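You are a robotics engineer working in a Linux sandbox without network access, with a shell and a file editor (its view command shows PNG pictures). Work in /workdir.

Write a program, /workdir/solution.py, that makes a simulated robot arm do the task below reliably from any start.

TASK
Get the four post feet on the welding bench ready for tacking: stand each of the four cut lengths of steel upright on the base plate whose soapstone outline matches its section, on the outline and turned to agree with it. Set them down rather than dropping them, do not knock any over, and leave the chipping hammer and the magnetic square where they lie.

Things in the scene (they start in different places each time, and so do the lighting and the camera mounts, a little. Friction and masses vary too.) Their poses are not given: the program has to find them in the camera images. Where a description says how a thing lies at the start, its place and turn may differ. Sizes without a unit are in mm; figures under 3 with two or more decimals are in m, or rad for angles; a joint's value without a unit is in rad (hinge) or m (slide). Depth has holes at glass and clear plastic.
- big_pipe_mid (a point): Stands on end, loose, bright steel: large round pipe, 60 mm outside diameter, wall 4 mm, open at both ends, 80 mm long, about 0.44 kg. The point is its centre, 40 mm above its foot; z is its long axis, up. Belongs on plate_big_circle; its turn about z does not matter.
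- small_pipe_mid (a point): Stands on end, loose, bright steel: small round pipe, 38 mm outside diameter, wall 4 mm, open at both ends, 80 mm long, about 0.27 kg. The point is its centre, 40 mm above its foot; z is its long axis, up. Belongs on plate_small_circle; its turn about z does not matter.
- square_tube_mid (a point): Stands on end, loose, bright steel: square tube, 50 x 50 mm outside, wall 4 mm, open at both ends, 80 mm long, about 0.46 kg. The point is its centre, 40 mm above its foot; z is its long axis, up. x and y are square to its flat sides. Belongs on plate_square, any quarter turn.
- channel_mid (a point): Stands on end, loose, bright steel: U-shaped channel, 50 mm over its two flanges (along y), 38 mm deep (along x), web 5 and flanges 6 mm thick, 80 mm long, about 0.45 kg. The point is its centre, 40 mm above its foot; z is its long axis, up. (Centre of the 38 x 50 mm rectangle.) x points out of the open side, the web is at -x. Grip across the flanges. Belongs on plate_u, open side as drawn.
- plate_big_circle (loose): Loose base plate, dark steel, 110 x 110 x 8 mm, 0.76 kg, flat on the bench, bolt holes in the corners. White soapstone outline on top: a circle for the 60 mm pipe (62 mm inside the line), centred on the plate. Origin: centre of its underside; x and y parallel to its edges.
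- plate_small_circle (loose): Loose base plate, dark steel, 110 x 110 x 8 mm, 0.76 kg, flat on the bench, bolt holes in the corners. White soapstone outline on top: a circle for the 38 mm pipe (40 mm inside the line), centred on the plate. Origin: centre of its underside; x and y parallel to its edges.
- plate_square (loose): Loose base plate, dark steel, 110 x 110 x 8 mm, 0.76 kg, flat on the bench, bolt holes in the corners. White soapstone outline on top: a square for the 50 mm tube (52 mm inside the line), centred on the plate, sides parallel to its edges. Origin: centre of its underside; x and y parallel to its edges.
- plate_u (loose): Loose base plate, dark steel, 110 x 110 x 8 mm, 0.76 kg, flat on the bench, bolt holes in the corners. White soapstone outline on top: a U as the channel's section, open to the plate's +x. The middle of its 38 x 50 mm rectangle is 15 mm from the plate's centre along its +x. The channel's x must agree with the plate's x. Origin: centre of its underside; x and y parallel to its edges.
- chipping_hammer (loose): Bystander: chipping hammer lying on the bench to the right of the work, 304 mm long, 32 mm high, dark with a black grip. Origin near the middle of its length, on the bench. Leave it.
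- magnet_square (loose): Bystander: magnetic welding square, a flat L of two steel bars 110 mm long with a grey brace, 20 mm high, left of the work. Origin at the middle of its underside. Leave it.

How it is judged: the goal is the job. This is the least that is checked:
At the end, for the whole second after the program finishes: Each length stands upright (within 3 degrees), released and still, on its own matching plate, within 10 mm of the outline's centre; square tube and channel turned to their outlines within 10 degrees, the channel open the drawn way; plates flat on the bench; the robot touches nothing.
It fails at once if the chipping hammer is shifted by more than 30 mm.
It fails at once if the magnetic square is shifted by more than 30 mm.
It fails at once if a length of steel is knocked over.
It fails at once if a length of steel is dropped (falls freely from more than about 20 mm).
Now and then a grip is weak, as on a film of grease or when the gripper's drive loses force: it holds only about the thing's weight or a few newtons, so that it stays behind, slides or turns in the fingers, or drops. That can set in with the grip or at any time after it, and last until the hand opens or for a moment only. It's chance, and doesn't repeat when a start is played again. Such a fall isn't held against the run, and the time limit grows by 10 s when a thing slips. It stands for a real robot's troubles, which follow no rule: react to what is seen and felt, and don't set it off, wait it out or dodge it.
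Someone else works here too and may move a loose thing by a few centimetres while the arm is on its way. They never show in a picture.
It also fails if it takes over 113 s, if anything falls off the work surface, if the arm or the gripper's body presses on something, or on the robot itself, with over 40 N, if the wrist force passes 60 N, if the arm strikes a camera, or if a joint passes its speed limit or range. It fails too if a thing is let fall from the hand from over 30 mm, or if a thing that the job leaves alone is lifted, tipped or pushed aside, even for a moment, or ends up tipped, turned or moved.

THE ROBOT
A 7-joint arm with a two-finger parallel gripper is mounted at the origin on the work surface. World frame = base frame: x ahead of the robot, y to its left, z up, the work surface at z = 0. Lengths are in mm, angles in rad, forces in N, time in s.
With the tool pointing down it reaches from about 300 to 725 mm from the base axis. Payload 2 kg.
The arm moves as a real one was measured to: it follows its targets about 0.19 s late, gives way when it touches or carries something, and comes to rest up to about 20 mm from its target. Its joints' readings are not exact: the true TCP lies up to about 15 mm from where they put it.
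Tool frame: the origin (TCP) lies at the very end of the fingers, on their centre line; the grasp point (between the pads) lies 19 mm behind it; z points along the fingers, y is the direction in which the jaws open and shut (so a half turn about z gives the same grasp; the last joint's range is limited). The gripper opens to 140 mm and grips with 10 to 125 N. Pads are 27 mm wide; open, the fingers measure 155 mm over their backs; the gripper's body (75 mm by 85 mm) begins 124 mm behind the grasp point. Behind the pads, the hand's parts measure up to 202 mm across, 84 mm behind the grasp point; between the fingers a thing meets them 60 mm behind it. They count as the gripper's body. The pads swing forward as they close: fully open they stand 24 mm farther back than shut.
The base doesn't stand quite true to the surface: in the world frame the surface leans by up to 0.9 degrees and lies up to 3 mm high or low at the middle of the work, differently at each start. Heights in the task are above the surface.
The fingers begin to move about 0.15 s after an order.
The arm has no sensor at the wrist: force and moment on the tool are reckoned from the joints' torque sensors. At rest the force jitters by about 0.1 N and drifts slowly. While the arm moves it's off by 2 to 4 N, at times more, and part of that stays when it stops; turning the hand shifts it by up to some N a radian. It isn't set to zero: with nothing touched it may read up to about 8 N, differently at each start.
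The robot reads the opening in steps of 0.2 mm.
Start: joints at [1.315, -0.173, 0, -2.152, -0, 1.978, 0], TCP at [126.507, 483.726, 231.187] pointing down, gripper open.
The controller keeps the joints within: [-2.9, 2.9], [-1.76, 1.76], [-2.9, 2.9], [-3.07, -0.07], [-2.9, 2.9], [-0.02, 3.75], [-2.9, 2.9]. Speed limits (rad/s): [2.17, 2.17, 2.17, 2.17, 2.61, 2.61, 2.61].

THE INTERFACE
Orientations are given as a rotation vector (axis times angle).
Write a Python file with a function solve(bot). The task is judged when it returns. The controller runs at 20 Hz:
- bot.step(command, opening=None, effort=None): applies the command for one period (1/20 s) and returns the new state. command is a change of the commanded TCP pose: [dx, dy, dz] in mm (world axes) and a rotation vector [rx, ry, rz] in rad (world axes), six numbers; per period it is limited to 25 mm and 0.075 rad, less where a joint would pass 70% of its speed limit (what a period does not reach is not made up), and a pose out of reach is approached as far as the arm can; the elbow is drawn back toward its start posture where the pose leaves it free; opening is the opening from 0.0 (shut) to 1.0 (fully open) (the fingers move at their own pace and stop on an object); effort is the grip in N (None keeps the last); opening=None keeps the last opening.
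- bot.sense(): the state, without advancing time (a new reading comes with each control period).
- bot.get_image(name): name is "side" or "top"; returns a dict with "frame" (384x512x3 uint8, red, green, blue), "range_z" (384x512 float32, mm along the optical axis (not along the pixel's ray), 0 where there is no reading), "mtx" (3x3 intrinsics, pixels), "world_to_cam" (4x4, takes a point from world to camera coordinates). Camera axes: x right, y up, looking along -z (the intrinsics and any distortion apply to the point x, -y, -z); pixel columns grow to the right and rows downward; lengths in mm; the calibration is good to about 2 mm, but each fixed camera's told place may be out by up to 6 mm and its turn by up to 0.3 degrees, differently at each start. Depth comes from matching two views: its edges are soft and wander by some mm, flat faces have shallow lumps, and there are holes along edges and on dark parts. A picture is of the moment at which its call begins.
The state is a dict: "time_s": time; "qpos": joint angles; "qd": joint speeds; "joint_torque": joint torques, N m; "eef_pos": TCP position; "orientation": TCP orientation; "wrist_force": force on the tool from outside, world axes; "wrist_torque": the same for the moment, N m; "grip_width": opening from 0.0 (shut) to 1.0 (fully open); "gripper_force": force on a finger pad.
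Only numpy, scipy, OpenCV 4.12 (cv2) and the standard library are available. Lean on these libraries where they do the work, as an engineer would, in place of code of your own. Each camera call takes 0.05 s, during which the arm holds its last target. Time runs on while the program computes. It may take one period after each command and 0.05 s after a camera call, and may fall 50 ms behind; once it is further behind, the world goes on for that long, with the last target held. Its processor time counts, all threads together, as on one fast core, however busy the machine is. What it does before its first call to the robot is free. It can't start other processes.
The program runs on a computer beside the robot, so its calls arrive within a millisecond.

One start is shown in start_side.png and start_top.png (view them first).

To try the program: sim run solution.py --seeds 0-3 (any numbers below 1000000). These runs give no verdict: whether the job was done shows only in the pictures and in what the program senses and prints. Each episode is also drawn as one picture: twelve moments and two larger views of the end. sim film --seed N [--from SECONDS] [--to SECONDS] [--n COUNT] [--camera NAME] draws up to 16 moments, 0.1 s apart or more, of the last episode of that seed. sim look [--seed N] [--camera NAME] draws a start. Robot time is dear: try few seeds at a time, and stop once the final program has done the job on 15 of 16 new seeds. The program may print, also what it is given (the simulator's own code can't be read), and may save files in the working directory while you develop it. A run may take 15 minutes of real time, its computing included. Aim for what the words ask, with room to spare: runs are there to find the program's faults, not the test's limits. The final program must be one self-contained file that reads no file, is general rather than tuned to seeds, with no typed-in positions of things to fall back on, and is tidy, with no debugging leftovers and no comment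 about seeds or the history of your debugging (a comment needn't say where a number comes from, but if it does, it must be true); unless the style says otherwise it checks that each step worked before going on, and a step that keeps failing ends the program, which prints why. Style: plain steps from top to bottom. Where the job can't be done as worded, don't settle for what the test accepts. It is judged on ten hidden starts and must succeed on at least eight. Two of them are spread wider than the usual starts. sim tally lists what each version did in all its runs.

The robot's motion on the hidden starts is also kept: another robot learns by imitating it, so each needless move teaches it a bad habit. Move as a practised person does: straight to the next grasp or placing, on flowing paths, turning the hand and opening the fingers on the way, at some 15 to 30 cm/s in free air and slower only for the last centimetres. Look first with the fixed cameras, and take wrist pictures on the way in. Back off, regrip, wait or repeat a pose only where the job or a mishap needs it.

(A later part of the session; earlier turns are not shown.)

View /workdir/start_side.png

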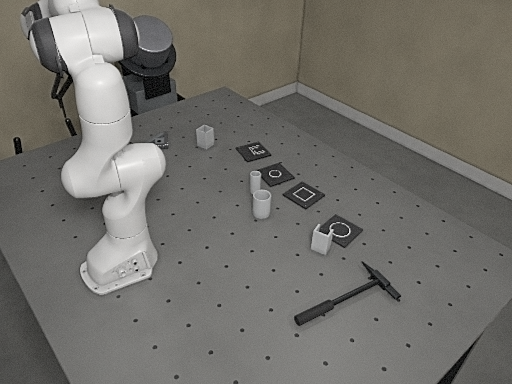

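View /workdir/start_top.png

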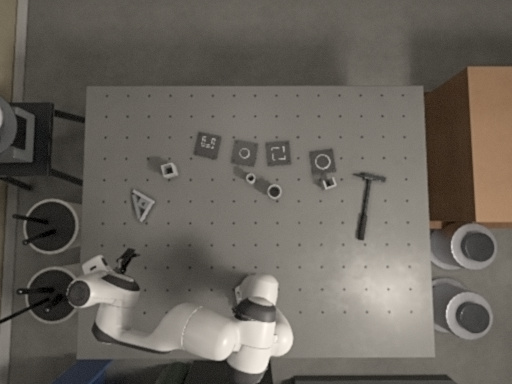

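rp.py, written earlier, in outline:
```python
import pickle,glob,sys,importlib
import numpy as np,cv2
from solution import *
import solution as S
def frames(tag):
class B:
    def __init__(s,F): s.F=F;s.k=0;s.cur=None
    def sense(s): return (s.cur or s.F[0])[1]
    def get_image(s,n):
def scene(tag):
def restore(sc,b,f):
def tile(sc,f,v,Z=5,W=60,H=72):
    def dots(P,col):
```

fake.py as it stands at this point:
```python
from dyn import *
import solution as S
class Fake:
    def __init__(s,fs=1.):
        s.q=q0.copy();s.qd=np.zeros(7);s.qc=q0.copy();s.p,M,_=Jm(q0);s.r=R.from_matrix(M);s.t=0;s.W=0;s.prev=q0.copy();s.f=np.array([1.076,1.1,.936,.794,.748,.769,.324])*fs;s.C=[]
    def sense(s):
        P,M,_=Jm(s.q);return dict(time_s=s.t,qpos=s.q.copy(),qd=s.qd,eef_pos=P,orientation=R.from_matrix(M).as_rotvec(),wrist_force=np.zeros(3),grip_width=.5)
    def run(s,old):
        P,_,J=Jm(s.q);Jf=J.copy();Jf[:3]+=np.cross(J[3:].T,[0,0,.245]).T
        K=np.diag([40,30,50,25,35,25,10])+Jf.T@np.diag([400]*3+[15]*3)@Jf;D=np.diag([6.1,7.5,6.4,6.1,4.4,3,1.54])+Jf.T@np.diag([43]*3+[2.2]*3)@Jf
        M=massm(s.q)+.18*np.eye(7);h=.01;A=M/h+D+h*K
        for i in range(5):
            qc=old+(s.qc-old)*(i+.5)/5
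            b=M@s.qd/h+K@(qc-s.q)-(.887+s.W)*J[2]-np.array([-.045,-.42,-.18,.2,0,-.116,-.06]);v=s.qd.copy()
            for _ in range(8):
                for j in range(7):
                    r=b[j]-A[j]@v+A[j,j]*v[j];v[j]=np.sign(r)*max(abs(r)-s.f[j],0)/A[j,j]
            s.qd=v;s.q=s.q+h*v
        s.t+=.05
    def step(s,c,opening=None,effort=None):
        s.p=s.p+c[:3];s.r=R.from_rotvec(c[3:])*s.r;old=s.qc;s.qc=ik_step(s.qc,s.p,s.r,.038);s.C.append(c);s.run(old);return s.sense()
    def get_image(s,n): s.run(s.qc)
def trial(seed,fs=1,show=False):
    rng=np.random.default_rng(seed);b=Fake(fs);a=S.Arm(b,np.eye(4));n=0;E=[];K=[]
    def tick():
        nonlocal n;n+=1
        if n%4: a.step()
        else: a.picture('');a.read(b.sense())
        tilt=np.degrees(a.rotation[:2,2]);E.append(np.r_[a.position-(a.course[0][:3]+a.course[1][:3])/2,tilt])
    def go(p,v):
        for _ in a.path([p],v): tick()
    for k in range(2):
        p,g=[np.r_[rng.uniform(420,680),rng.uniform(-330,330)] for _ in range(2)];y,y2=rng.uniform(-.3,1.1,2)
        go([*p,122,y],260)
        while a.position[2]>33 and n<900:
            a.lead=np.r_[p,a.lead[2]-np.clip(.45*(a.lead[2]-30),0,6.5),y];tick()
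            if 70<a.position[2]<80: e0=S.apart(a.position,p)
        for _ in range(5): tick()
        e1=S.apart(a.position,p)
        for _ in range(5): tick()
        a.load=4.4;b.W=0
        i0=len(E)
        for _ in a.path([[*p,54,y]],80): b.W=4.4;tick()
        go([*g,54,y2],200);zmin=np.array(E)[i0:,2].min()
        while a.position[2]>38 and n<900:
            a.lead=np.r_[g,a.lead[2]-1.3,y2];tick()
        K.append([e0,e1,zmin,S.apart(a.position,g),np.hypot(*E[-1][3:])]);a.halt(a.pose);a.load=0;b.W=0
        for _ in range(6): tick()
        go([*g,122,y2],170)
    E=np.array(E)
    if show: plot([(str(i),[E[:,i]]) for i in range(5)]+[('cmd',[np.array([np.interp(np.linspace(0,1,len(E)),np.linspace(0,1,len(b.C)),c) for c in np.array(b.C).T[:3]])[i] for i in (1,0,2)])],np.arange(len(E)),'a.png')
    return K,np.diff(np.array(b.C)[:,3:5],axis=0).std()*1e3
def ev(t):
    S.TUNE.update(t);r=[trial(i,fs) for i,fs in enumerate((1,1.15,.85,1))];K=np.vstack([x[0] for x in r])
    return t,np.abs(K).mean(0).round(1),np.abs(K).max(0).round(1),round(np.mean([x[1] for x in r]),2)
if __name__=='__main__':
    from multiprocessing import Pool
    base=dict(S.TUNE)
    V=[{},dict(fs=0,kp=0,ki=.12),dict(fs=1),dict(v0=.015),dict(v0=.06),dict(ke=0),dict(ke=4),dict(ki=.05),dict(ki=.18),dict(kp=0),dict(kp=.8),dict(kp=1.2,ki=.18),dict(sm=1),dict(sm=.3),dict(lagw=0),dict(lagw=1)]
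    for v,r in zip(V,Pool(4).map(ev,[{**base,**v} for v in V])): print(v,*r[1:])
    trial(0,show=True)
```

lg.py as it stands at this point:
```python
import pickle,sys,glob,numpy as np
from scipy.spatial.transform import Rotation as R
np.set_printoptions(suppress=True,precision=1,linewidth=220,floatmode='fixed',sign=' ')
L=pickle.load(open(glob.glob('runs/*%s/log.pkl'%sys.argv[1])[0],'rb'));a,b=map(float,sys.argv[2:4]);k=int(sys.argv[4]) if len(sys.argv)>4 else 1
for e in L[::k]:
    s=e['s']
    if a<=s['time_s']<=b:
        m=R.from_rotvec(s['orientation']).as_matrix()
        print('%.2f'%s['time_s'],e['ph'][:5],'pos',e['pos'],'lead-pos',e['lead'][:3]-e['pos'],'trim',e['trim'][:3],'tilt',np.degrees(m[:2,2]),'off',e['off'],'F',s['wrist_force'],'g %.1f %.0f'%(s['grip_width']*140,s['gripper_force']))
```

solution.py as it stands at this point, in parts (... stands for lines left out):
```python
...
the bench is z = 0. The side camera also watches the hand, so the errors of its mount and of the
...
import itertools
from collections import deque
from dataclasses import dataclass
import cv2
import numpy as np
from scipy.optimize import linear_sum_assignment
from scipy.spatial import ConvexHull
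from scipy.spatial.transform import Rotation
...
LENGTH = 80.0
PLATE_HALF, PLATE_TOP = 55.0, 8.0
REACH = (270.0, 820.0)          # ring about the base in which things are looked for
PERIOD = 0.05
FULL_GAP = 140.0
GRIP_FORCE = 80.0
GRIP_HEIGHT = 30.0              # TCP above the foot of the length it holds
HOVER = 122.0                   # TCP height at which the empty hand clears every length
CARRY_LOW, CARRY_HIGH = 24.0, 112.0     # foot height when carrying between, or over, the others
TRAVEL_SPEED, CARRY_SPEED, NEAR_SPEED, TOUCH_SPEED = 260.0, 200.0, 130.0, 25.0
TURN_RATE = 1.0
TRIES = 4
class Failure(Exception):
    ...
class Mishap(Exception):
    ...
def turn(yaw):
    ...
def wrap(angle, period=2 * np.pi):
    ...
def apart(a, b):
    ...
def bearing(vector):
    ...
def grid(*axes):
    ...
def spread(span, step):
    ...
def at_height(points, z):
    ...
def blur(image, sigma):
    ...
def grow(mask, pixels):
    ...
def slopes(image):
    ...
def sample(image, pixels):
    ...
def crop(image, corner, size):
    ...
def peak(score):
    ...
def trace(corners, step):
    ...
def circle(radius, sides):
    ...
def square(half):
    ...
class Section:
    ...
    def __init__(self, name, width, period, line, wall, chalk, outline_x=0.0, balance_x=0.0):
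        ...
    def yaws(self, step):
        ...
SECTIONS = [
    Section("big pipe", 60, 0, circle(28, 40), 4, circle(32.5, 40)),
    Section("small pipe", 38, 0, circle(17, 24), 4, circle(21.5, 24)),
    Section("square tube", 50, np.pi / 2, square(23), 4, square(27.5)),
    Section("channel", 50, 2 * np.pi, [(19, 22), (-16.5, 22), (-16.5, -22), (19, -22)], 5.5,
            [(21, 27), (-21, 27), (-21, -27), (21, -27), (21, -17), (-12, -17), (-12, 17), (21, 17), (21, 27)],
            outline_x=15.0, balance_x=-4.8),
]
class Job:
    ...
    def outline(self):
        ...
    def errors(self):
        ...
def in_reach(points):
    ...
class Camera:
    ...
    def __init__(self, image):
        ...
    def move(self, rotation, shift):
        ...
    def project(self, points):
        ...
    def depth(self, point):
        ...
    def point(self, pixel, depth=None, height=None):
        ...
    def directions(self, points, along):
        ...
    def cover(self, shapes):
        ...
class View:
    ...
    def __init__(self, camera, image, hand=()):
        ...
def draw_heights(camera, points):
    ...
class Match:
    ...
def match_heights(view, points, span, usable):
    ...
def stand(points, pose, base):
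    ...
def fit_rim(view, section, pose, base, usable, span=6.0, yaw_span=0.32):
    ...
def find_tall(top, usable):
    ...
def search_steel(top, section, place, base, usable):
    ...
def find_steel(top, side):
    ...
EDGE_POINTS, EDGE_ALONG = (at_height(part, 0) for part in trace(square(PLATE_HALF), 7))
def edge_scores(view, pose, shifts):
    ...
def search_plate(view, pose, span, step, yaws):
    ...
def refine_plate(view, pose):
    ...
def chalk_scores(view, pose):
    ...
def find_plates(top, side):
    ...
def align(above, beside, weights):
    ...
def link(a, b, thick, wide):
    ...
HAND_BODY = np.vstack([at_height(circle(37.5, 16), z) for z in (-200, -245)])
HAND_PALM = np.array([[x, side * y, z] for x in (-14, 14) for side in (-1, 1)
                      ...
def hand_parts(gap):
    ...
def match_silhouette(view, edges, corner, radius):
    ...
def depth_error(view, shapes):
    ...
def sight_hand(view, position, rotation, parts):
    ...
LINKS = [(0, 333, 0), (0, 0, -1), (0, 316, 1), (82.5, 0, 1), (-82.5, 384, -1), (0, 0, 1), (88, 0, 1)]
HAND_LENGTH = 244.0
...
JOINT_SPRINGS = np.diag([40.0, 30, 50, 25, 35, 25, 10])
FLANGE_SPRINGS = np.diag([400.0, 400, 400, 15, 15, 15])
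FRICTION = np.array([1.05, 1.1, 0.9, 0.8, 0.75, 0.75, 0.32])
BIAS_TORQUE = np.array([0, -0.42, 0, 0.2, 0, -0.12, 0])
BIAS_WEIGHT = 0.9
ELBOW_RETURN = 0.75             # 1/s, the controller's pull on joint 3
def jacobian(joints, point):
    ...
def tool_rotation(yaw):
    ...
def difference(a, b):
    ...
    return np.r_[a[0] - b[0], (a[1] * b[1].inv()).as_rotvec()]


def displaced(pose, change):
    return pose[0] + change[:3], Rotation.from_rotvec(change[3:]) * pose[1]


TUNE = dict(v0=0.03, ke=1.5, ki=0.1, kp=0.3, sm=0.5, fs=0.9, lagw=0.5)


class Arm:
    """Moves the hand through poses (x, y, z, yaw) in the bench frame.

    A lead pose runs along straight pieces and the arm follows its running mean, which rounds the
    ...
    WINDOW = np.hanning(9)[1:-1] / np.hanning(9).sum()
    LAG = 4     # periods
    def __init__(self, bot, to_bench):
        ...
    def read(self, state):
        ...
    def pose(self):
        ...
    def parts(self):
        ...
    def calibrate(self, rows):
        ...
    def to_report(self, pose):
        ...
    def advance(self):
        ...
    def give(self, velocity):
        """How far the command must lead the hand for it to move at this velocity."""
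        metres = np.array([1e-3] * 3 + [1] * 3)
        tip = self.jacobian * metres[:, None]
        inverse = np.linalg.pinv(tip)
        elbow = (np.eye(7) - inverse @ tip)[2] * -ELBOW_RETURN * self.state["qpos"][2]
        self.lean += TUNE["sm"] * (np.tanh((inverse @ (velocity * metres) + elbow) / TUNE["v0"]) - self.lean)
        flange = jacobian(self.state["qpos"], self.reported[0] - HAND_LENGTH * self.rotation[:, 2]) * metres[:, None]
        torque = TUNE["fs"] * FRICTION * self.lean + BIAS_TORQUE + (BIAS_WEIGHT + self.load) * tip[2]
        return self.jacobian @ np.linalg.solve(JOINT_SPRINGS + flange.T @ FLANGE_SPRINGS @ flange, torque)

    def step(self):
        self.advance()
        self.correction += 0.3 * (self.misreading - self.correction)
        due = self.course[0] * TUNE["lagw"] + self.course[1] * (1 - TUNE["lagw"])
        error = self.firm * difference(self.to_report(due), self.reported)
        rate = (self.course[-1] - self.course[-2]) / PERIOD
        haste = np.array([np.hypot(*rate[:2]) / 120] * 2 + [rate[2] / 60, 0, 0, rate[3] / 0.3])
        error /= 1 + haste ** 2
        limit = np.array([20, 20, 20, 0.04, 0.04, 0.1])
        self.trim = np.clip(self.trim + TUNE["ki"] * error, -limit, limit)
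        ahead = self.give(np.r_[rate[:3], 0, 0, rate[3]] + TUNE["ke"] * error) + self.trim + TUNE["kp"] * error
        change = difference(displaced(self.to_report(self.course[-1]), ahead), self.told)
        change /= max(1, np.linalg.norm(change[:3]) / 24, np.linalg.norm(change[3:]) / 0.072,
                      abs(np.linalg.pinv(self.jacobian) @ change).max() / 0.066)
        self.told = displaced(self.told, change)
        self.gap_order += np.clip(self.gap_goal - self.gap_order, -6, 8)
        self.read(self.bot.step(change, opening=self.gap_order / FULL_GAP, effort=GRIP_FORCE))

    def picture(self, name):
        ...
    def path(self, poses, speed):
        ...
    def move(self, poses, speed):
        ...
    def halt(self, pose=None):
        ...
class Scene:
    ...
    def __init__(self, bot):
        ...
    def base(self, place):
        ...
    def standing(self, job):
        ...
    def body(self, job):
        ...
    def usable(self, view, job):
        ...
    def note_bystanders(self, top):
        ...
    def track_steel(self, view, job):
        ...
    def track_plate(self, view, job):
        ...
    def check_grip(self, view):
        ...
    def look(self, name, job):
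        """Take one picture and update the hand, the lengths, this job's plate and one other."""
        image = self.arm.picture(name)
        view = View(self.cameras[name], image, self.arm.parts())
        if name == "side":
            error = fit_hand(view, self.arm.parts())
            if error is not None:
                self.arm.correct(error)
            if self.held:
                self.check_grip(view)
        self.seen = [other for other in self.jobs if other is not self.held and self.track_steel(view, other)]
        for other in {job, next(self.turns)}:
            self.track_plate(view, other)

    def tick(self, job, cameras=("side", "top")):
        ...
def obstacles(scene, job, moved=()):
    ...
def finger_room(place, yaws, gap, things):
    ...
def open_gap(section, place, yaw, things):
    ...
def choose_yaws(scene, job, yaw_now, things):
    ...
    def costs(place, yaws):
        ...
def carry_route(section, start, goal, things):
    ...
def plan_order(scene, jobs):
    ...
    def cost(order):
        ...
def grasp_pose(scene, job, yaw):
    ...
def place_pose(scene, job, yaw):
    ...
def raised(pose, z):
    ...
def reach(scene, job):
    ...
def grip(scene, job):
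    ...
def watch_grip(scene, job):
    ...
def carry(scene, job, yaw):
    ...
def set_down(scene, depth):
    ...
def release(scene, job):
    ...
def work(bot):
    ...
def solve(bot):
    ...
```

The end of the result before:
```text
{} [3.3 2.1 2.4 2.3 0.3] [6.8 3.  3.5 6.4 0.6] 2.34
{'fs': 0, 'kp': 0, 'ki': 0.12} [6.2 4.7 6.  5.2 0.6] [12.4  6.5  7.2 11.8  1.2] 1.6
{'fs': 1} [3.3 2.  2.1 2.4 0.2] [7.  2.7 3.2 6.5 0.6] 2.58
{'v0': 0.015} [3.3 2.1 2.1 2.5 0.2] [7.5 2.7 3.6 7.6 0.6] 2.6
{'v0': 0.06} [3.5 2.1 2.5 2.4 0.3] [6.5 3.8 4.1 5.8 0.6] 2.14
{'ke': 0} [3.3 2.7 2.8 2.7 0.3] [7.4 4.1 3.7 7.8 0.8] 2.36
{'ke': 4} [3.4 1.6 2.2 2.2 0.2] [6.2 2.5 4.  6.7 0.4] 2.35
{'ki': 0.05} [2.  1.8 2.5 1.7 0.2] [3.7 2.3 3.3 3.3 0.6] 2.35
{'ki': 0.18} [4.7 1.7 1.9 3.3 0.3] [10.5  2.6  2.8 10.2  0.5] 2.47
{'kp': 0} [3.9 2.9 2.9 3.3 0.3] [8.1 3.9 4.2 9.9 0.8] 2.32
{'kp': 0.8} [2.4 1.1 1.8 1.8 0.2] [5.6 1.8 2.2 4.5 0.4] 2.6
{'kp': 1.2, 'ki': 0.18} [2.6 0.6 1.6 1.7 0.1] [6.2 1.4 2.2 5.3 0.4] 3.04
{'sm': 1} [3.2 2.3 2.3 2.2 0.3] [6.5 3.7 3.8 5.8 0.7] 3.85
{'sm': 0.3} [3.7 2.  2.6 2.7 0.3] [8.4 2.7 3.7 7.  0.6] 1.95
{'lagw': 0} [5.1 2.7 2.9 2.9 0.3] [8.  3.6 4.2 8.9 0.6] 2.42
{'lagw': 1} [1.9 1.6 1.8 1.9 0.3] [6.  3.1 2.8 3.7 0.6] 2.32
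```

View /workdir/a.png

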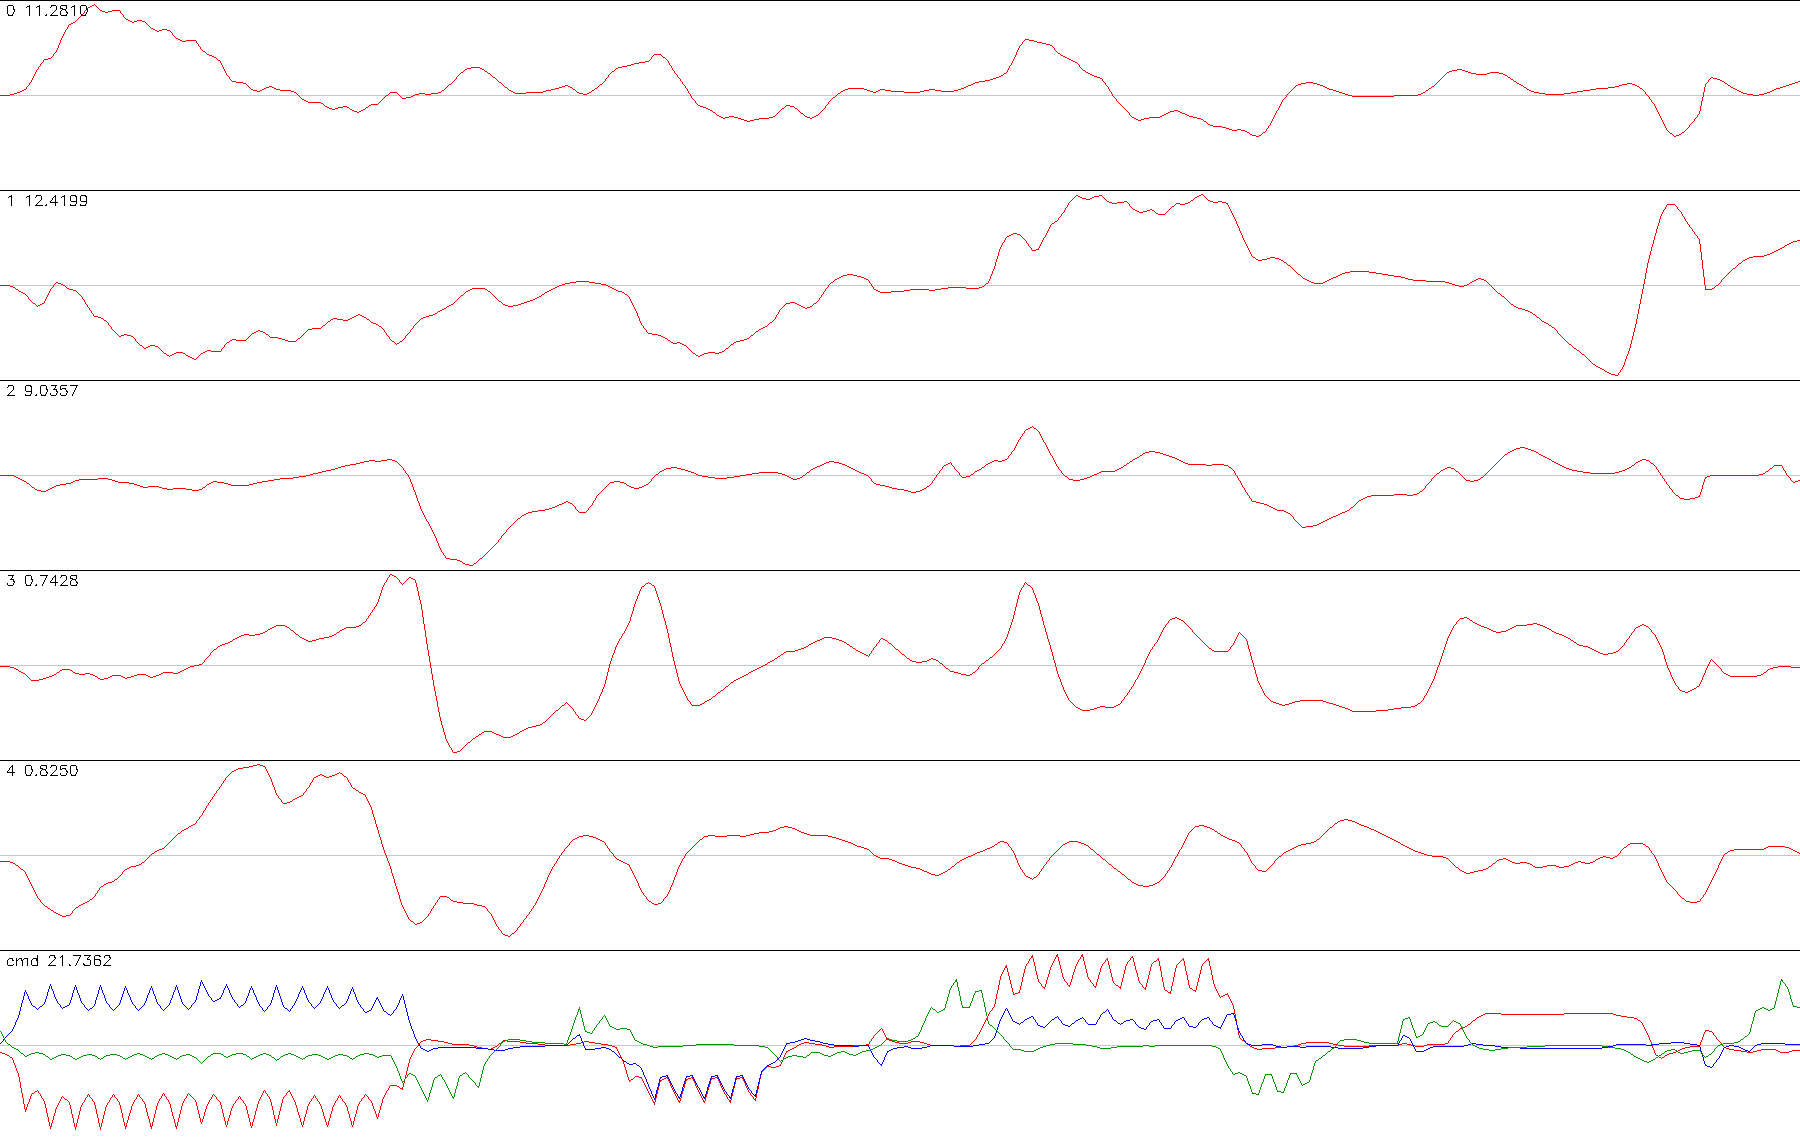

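```bash
cd /workdir; python3 - <<'E'
s=open('solution.py').read()
s=s.replace("LAG = 4 ","LAG = 6 ").replace('''due = self.course[0] * TUNE["lagw"] + self.course[1] * (1 - TUNE["lagw"])''','''due = np.array([np.interp(6 - TUNE["lagw"], range(7), c) for c in np.array(self.course).T])''')
s=s.replace("    def step(self):\n        self.advance()","    def step(self):\n        self.read(self.bot.sense())\n        self.advance()").replace("ke=1.5, ki=0.1, kp=0.3, sm=0.5, fs=0.9, lagw=0.5","ke=3, ki=0.07, kp=0.8, sm=0.5, fs=0.95, lagw=4.7")
open('solution.py','w').write(s)
s=open('fake.py').read()
s=s.replace("(a.course[0][:3]+a.course[1][:3])/2","a.course[2][:3]")
a=s.index("    V=[");b=s.index("\n",a)
s=s[:a]+"    V=[{},dict(lagw=4),dict(lagw=4.4),dict(lagw=5),dict(lagw=5.4),dict(kp=1.3),dict(kp=2),dict(ki=.03),dict(ki=.12),dict(ke=6),dict(ke=1),dict(v0=.05)]"+s[b:]
open('fake.py','w').write(s)
E
OMP_NUM_THREADS=1 python3 fake.py
```

```text
{} [1.2 0.9 1.2 1.1 0.2] [3.4 1.6 1.9 1.5 0.4] 2.63
{'lagw': 4} [1.3 0.7 1.3 0.9 0.1] [3.4 1.2 2.1 2.1 0.4] 2.64
{'lagw': 4.4} [1.3 0.8 1.1 1.  0.1] [3.4 1.2 2.  1.5 0.4] 2.65
{'lagw': 5} [1.3 1.1 1.5 1.3 0.2] [3.5 1.8 2.5 2.  0.4] 2.7
{'lagw': 5.4} [1.9 1.5 2.2 1.8 0.2] [3.2 2.3 3.1 2.4 0.4] 2.68
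{'kp': 1.3} [1.1 0.9 1.2 0.8 0.1] [2.  1.4 2.2 1.2 0.3] 3.07
{'kp': 2} [1.6 1.2 1.2 0.8 0.1] [2.6 1.8 2.2 2.4 0.4] 3.95
{'ki': 0.03} [0.9 1.  1.1 0.9 0.2] [2.7 1.5 1.6 1.3 0.4] 2.64
{'ki': 0.12} [1.5 0.8 1.4 1.3 0.2] [4.1 1.6 2.4 1.9 0.4] 2.7
{'ke': 6} [1.2 0.9 1.2 1.  0.1] [2.7 1.7 2.5 1.7 0.2] 2.86
{'ke': 1} [1.2 1.2 1.2 1.2 0.2] [3.4 1.8 1.9 1.9 0.5] 2.6
{'v0': 0.05} [1.1 1.  1.4 1.2 0.2] [3.2 1.8 2.  1.5 0.4] 2.55
```

```bash
cd /workdir; python3 - <<'E'
import re
s=open('solution.py').read()
s=re.sub(r'TUNE = dict.*\n\n\n','',s)
s=s.replace("LAG = 6 ","LAG = 5 ").replace('''due = np.array([np.interp(6 - TUNE["lagw"], range(7), c) for c in np.array(self.course).T])''','due = (self.course[0] + self.course[1]) / 2')
for k,v in dict(v0='0.03',ke='3',ki='0.06',kp='0.8',sm='0.5').items(): s=s.replace('TUNE["%s"]'%k,v)
s=s.replace('TUNE["fs"] * ','0.95 * ')
s=s.replace('''            error = fit_hand(view, self.arm.parts())
            if error is not None:
                self.arm.correct(error)
''','''            self.arm.calibrate(sight_hand(view, self.arm.position, self.arm.rotation, self.arm.parts()))
''')
open('solution.py','w').write(s)
E
cat > h4.py <<'E'
from rp import *
def slide(sc,v,j,fake=0):
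    cam=v.camera;pose,base=sc.standing(j);base+=fake;sec=j.section
    body=stand(np.vstack([at_height(sec.hull,-12),at_height(sec.hull,80)]),pose,base)
    parts=sc.arm.parts();mid=np.r_[pose[:2],base+60]
    near=parts[2:7] if (parts[2].mean(0)-parts[7].mean(0))[:2]@(cam.eye-mid)[:2]>0 else parts[7:]
    inside=cam.cover([body])
    us=~(grow(cam.cover(near),1)|(grow(v.hand,1)&~inside)|(grow(cam.cover([sc.body(o) for o in sc.jobs if o is not j]),1)))
    ss=np.arange(-8,33,4.);R=[];M=[]
    for s in ss:
        m=match_heights(v,stand(sec.surface,pose,base-s),3,us);M.append(m)
    rim=stand(sec.rim,pose,base);_,ac=cam.directions(rim,sec.rim_along@turn(pose[2]).T)
    sl=np.arange(-8,33,1.5);lat=np.cross(mid-cam.eye,[0,0,1]);lat/=np.linalg.norm(lat)
    sh=np.array([[0,0,-s]+lat*u for s in sl for u in (-3,-1.5,0,1.5,3)])
    px=cam.project(rim+sh[:,None]);a,o,c=(sample(v.light,px+k*ac) for k in (-1.4,0,1.4));r=o-np.maximum(a,c)*.5-(a+c)/4
    w=sample(np.float32(us),px);scr=(w*r/(abs(r)+.12)).mean(1).reshape(len(sl),-1).max(1)
    g=np.array([m.gain for m in M]);k=g.argmax()
    return ss[k],M[2].quality,M[2].share,(g[k]-g[2])/1e4,sl[scr.argmax()],scr.max(),scr[abs(sl)<5].max()
for tag in sys.argv[1:]:
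    F,b,sc=scene(tag);a=sc.arm;L=pickle.load(open(glob.glob('runs/*%s/log.pkl'%tag)[0],'rb'))
    ev=[(e['s'],e['ph']) for e,n in zip(L,L[1:]) if e['ph']!=n['ph'] and e['ph'] in('grip','set_down')];ih=None
    for f in F:
        if not f[3] or f[0]!='side' or f[3]['ph']=='check': continue
        n,s,im,x=f
        while ev and ev[0][0]['time_s']<=s['time_s']:
            st,ph=ev.pop(0);a.read(st)
            if ph=='grip':
                j=sc.jobs[x['held']];ih=np.r_[a.rotation.T@(np.r_[j.steel[:2],sc.base(j.steel)]-a.position),x['in_hand'][3]];print('GRIP',ih);ih[1]=0
            else: print('TOUCH',a.position+a.rotation@ih[:3],np.degrees(a.errors[:7]),a.errors[7:])
        a.read(s)
        for j,(p,q) in zip(sc.jobs,x['jobs']): j.steel,j.plate=p.copy(),q.copy()
        sc.held=None if x['held'] is None else sc.jobs[x['held']];sc.in_hand=ih
        v=View(sc.cameras[n],im,a.parts());rows=sight_hand(v,a.position,a.rotation,a.parts());a.calibrate(rows);a.lead[3]=bearing(a.rotation[:,0])
        if s['time_s']<3.5: print('%.2f'%s['time_s'],np.array([r[2] for r in rows]),a.misreading[:3])
        if sc.held and a.sightings%3==0:
            v=View(sc.cameras[n],im,a.parts());print('  %.2f'%s['time_s'],sc.held.section.name[:6],np.array([r[2] for r in rows]).round(0),np.array(slide(sc,v,sc.held)),np.array(slide(sc,v,sc.held,12)))
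E
python3 h4.py 9794 9795 | sed 's/  */ /g'
```

```text
0.80 [] [0. 0. 0.]
1.20 [ -2.6 -11.9 1.17] [-4.9 -4.76 -9.33]
1.60 [-0.02 1.51 -0.17 4.98 -2.14] [-5.01 -2.28 -6.02]
2.00 [ 2.31 -0.45 -1.26 -1.42 0.41] [-5.84 -1.29 -6.61]
2.20 [-0.16 1.11 -1.2 -0.93 -1.12] [-6.67 -1.58 -6.53]
2.40 [-0.32 1.48 -0.96 -1.47 0.67] [-7.23 -1.71 -6.71]
2.60 [-1. -2.21 -0.81 -1.4 -0.45] [-7.76 -2.36 -6.87]
2.80 [-0.31 0.64 -0.53 -0.4 -0.31] [-8.01 -2.82 -6.83]
3.00 [-0.54 1.24 -0.55 -1. 0.85] [-8.27 -3.08 -6.88]
3.20 [-0.53 -0.99 -0.13 -0.15 0.23] [-8.35 -3.23 -6.92]
3.40 [-0.54 0.68 -0.35 0.11 0.55] [-8.52 -3.55 -6.82]
GRIP [ 5.62 -0.58 29.8 0. ]
 4.55 channe [-0. -2. -0. 1. -2.] [-4. 1.06 0.24 0.01 1. 0.24 0.24] [ 0. 0.95 0.25 0. 11.5 0.25 -0.04]
 5.15 channe [ 0. -1. -0. 1. -1.] [-8. 1.21 0.22 0.43 1. 0.24 0.24] [-8. 1.1 0.22 0.4 13. 0.24 0.03]
 5.75 channe [ 0. -2. 0. 0. 2.] [-4. 1.08 0.26 0.23 2.5 0.23 0.23] [ 0. 0.96 0.27 0. 14.5 0.23 0.04]
 6.35 channe [ 0. -3. 0. 0. -0.] [-8. 1.02 0.41 0.38 1. 0.29 0.29] [ 4. 0.98 0.34 0.18 13. 0.29 0.16]
 6.95 channe [ 0. -0. -0. 0. -2.] [0. 1.07 0.37 0. 1. 0.34 0.34] [ 4. 0.91 0.42 0.34 13. 0.34 -0.05]
 7.55 channe [1. 3. 1. 1. 0.] [0. 0.98 0.42 0. 2.5 0.32 0.32] [ 4. 0.86 0.41 0.39 14.5 0.32 -0.04]
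 8.15 channe [-1. 3. -0. 1. -3.] [4. 1.01 0.55 0.04 5.5 0.23 0.21] [ 4. 0.86 0.56 0.57 17.5 0.23 0.01]
 8.75 channe [ 0. 2. -0. 0. -1.] [0. 1.02 0.55 0. 4. 0.31 0.31] [ 4. 0.78 0.58 1.51 16. 0.31 -0.06]
 9.35 channe [ 0. 2. 0. 0. -1.] [4. 0.94 0.55 0.41 8.5 0.24 0.08] [ 8. 0.65 0.57 3. 20.5 0.24 0.01]
 9.95 channe [ 0. 2. 0. -0. 0.] [4. 0.89 0.57 0.37 8.5 0.23 0.16] [ 8. 0.68 0.57 3.73 20.5 0.23 0.09]
 10.55 channe [-0. 1. 0. 0. -2.] [4. 0.86 0.54 0.44 7. 0.2 0.05] [ 8. 0.68 0.54 3.67 19. 0.2 0.01]
TOUCH [ 549.35 -364.92 10.7 ] [ 0.44 0.1 -0.04 -0.23 0.79 -0.87 -0. ] [ 1.75 -2.79 -1.28]
GRIP [-0.64 1.04 33.45 0. ]
 19.30 big pi [-0. -1. -1. 1. -0.] [ 0. 0.95 0.86 0. -2. 0.45 0.45] [12. 0.6 0.84 10.88 10. 0.45 0.11]
 19.90 big pi [-0. -2. -0. 1. -2.] [ 0. 0.98 0.84 0. -0.5 0.34 0.34] [12. 0.6 0.86 12.41 11.5 0.35 -0.06]
 20.50 big pi [ 0. -2. -1. 1. -3.] [4. 0.92 0.88 0.06 1. 0.51 0.51] [16. 0.68 0.83 11.26 13. 0.51 -0.02]
 21.10 big pi [ 0. -2. -0. 1. -0.] [ 4. 0.95 0.85 0.22 -0.5 0.2 0.2 ] [16. 0.73 0.81 8.02 11.5 0.2 -0.04]
 21.70 big pi [ 0. -2. 0. 1. 1.] [0. 0.99 0.85 0. 1. 0.19 0.19] [12. 0.74 0.83 4.53 13. 0.19 -0.05]
 22.30 big pi [ 0. -2. -0. 1. -0.] [0. 1.02 0.77 0. 1. 0.33 0.33] [ 8. 0.81 0.71 0.32 13. 0.33 -0.06]
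 22.90 big pi [ 0. -2. -0. 1. -0.] [0. 1. 0.81 0. 2.5 0.24 0.24] [ 8. 0.74 0.79 4.86 14.5 0.24 -0.02]
 23.50 big pi [ 0. -2. -0. 1. 0.] [ 0. 1.01 0.78 0. 16. 0.16 0.14] [ 8. 0.74 0.76 4.88 28. 0.16 -0.04]
 24.10 big pi [ 0. -2. -0. 0. -1.] [0. 1.02 0.8 0. 1. 0.23 0.23] [ 4. 0.8 0.78 0.87 13. 0.23 -0.12]
 24.70 big pi [ 0. -3. 0. 1. -0.] [0. 0.97 0.79 0. 4. 0.21 0.21] [12. 0.69 0.76 8.31 16. 0.21 0. ]
 25.30 big pi [ 0. -2. -0. 0. 0.] [0. 0.99 0.79 0. 4. 0.14 0.14] [ 8. 0.76 0.76 3.86 16. 0.14 -0.11]
TOUCH [414.52 89.13 9.54] [ 0.47 0.21 -0.19 -0.26 1.38 -0.64 -0. ] [ 2. -0.97 -2.36]
GRIP [ 1.06 0.14 28.62 -0. ]
 30.05 square [ 0. 1. -0. 1. -1.] [0. 1.05 0.43 0. 4. 0.26 0.26] [ 0. 0.93 0.43 0. 17.5 0.26 -0.07]
 30.65 square [ 0. 0. -0. 2. -2.] [-4. 1.03 0.43 0.04 5.5 0.29 0.28] [ 8. 0.86 0.42 0.43 17.5 0.29 -0. ]
 31.25 square [ 0. -5. 1. 0. -4.] [0. 0.97 0.63 0. 4. 0.23 0.23] [ 4. 0.8 0.59 1.09 16. 0.23 0.01]
 31.85 square [ 0. -3. -1. 1. 1.] [0. 0.99 0.58 0. 2.5 0.23 0.23] [ 8. 0.77 0.58 2.76 14.5 0.23 0.03]
TOUCH [666.45 -27.03 10.51] [ 0.33 0.13 -0.09 -0.31 1.34 -0.61 -0.01] [ 2.35 -1.62 -1.75]
GRIP [-0.22 1.39 31.88 0. ]
 40.90 small [ 0. -2. -1. 1. -0.] [ 4. 0.9 0.73 0.05 -0.5 0.32 0.32] [16. 0.59 0.72 3.36 11.5 0.33 -0.19]
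 41.50 small [ 0. -2. -0. 0. 1.] [ 0. 1. 0.68 0. 25. 0.26 0.22] [12. 0.68 0.65 7.71 16. 0.22 -0.08]
 42.10 small [ 0. -2. -0. 1. 1.] [ 0. 0.95 0.86 0. -0.5 0.39 0.39] [12. 0.69 0.82 7.43 11.5 0.39 -0.18]
 42.70 small [ 0. -3. -0. 1. 0.] [ 0. 1. 0.77 0. 26.5 0.25 0.2 ] [12. 0.77 0.7 3.91 13. 0.2 -0.07]
TOUCH [504.94 -64.44 8.41] [ 0.16 0.1 0.03 -0.43 1.54 -0.41 -0.01] [ 1.46 -0.44 -2.32]
0.78 [] [0. 0. 0.]
1.18 [] [0. 0. 0.]
1.57 [-7.12 -5.37 -8.62 -6.34 -4.07] [-11.12 -3.27 -3.47]
1.98 [ 0.98 2.9 -0.3 0.75 -0.21] [-11.17 -1.94 -2.92]
2.38 [-0.5 -1.06 -3.79] [-11.97 -2.28 -2.59]
2.77 [-1.26 -2.83 -1.61 -0.59 -1.77] [-13.45 -2.47 -2.35]
2.98 [-0.64 -0.88 -1.03 -0.46 2.27] [-13.94 -1.81 -2.51]
3.17 [ 0.13 0.1 -0.96 -0.06 -1.31] [-14.55 -1.63 -2.31]
3.38 [ 0.14 -1.69 -0.83 0.41 -1.17] [-14.91 -1.72 -2.18]
GRIP [ 4.86 -1.54 29.82 6.28]
 5.12 channe [-0. -1. 0. 1. -0.] [-4. 1.1 0.21 0.01 1. 0.14 0.14] [ 0. 1.07 0.18 0. 11.5 0.15 0. ]
 5.72 channe [-0. -1. 0. 1. -0.] [-4. 1.13 0.16 0.01 1. 0.14 0.14] [ 4. 0.95 0.15 0.16 11.5 0.15 0.02]
 6.33 channe [1. 0. 0. 1. 4.] [-4. 1.13 0.3 0.23 2.5 0.34 0.34] [-4. 0.95 0.28 0.07 13. 0.34 -0.1 ]
TOUCH [465.3 100.12 8.96] [ 0.11 0.06 0.3 -0.6 0.94 -0.72 0. ] [-1.8 -2.87 3.95]
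GRIP [ 7.98 -1.73 32.98 6.28]
 11.57 channe [-0. -1. -1. 1. 3.] [-8. 1.07 0.63 0.77 4. 0.24 0.24] [ 4. 0.84 0.61 0.57 16. 0.24 -0.1 ]
 12.18 channe [ 0. -2. 0. 1. 0.] [-4. 1.07 0.58 0.64 -2. 0.21 0.21] [ 8. 0.73 0.63 1.55 10. 0.22 0.02]
TOUCH [475.53 100.02 8.58] [ 0.18 0.09 0.38 -0.69 1.01 -0.62 0. ] [-0.14 -3.63 5.51]
GRIP [ 2.77 1.59 30.08 0. ]
 17.62 big pi [ 0. -3. -1. 1. -2.] [0. 0.93 0.78 0. 1. 0.35 0.35] [12. 0.58 0.77 8.28 13. 0.35 -0.04]
 18.23 big pi [-0. -3. -1. 1. -1.] [8. 0.87 0.84 1.26 1. 0.54 0.54] [20. 0.57 0.83 15.29 13. 0.54 -0.03]
 18.82 big pi [-0. -3. -1. 0. -0.] [4. 0.93 0.86 0.04 1. 0.47 0.47] [12. 0.74 0.8 6.53 13. 0.47 -0.09]
 19.43 big pi [-0. -3. -1. -0. -0.] [0. 0.98 0.9 0. 1. 0.56 0.56] [12. 0.75 0.85 6.79 13. 0.56 -0.02]
TOUCH [ 528.58 -138.18 9.37] [-0.1 0.21 0.68 -0.71 1.23 -0.45 0.01] [-1.81 -3.38 5.49]
GRIP [-0.9 2.36 31.52 0. ]
 24.82 big pi [-0. -2. -1. 1. 2.] [ 0. 1.04 0.84 0. -0.5 0.58 0.58] [12. 0.74 0.84 2.95 11.5 0.58 0.01]
TOUCH [ 524.88 -150.1 7.99] [-0.24 0.18 0.77 -0.61 1.25 -0.58 0.01] [-2.65 -3.17 3.27]
GRIP [-5.46 -0.39 30.01 0. ]
 30.48 square [ 0. -0. -0. 1. -1.] [0. 0.95 0.61 0. 2.5 0.3 0.3 ] [ 8. 0.71 0.58 2.14 14.5 0.3 -0.08]
 31.07 square [ 1. -1. 1. 1. -4.] [0. 0.99 0.72 0. 1. 0.44 0.44] [ 8. 0.75 0.71 4.05 13. 0.44 -0.08]
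 31.68 square [-0. -2. -0. -0. -3.] [ 0. 1.03 0.78 0. -0.5 0.48 0.48] [12. 0.8 0.74 2.81 11.5 0.47 0.15]
 32.27 square [ 0. -1. -1. 1. -2.] [ 4. 0.91 0.84 0.4 -0.5 0.46 0.46] [12. 0.73 0.79 6.06 11.5 0.46 -0.05]
TOUCH [619.13 63.63 8.67] [-0.41 0.12 1.01 -0.8 1.4 -0.4 0. ] [-2.09 -5.1 4.1 ]
GRIP [-0.24 3.61 29.08 0. ]
 37.73 square [-0. -1. -1. 4. 2.] [4. 0.9 0.79 0.15 1. 0.41 0.41] [12. 0.68 0.76 3.91 11.5 0.41 -0.07]
 38.33 square [ 0. -2. -1. 3. -1.] [4. 0.87 0.76 0.43 1. 0.4 0.4 ] [12. 0.64 0.74 6.76 13. 0.4 -0.03]
 38.92 square [ 0. -2. -0. 1. 2.] [4. 0.92 0.77 0.07 2.5 0.31 0.31] [12. 0.67 0.76 5.25 14.5 0.31 -0.1 ]
TOUCH [633.23 103.57 9.19] [-0.57 0.09 1.15 -0.89 1.52 -0.25 0. ] [-2.04 -4.79 5.25]
GRIP [-1.95 2.44 31.68 0. ]
 45.17 small [ 0. -3. -0. 0. -0.] [ 0. 0.92 0.87 0. -0.5 0.54 0.54] [12. 0.74 0.7 2.29 11.5 0.54 -0.08]
 45.77 small [-0. -3. -0. 0. 1.] [0. 0.95 0.73 0. 2.5 0.39 0.39] [12. 0.81 0.6 1.47 14.5 0.39 -0. ]
 46.38 small [-0. -2. -0. -1. -1.] [0. 0.95 0.82 0. 2.5 0.45 0.45] [16. 0.71 0.8 8.39 14.5 0.45 -0.01]
 46.98 small [-0. -3. -0. -0. -2.] [-4. 1.06 0.91 0.27 1. 0.48 0.48] [ 8. 0.77 0.91 2.43 13. 0.48 -0.16]
 47.58 small [-0. -3. -1. 0. 0.] [ 4. 0.92 0.83 0.03 -0.5 0.38 0.38] [12. 0.69 0.79 4.06 11.5 0.39 -0.29]
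 48.17 small [-0. -2. -0. 0. 1.] [0. 0.99 0.92 0. 1. 0.43 0.43] [12. 0.76 0.86 1.14 13. 0.43 -0.21]
 48.77 small [-0. -2. -0. -0. -2.] [0. 0.99 0.83 0. 1. 0.39 0.39] [12. 0.73 0.81 1.9 13. 0.39 -0.06]
TOUCH [ 676.97 -107.81 8.95] [-0.69 0.01 1.2 -0.89 1.58 -0.33 0. ] [-3.31 -3.91 2.87]
```

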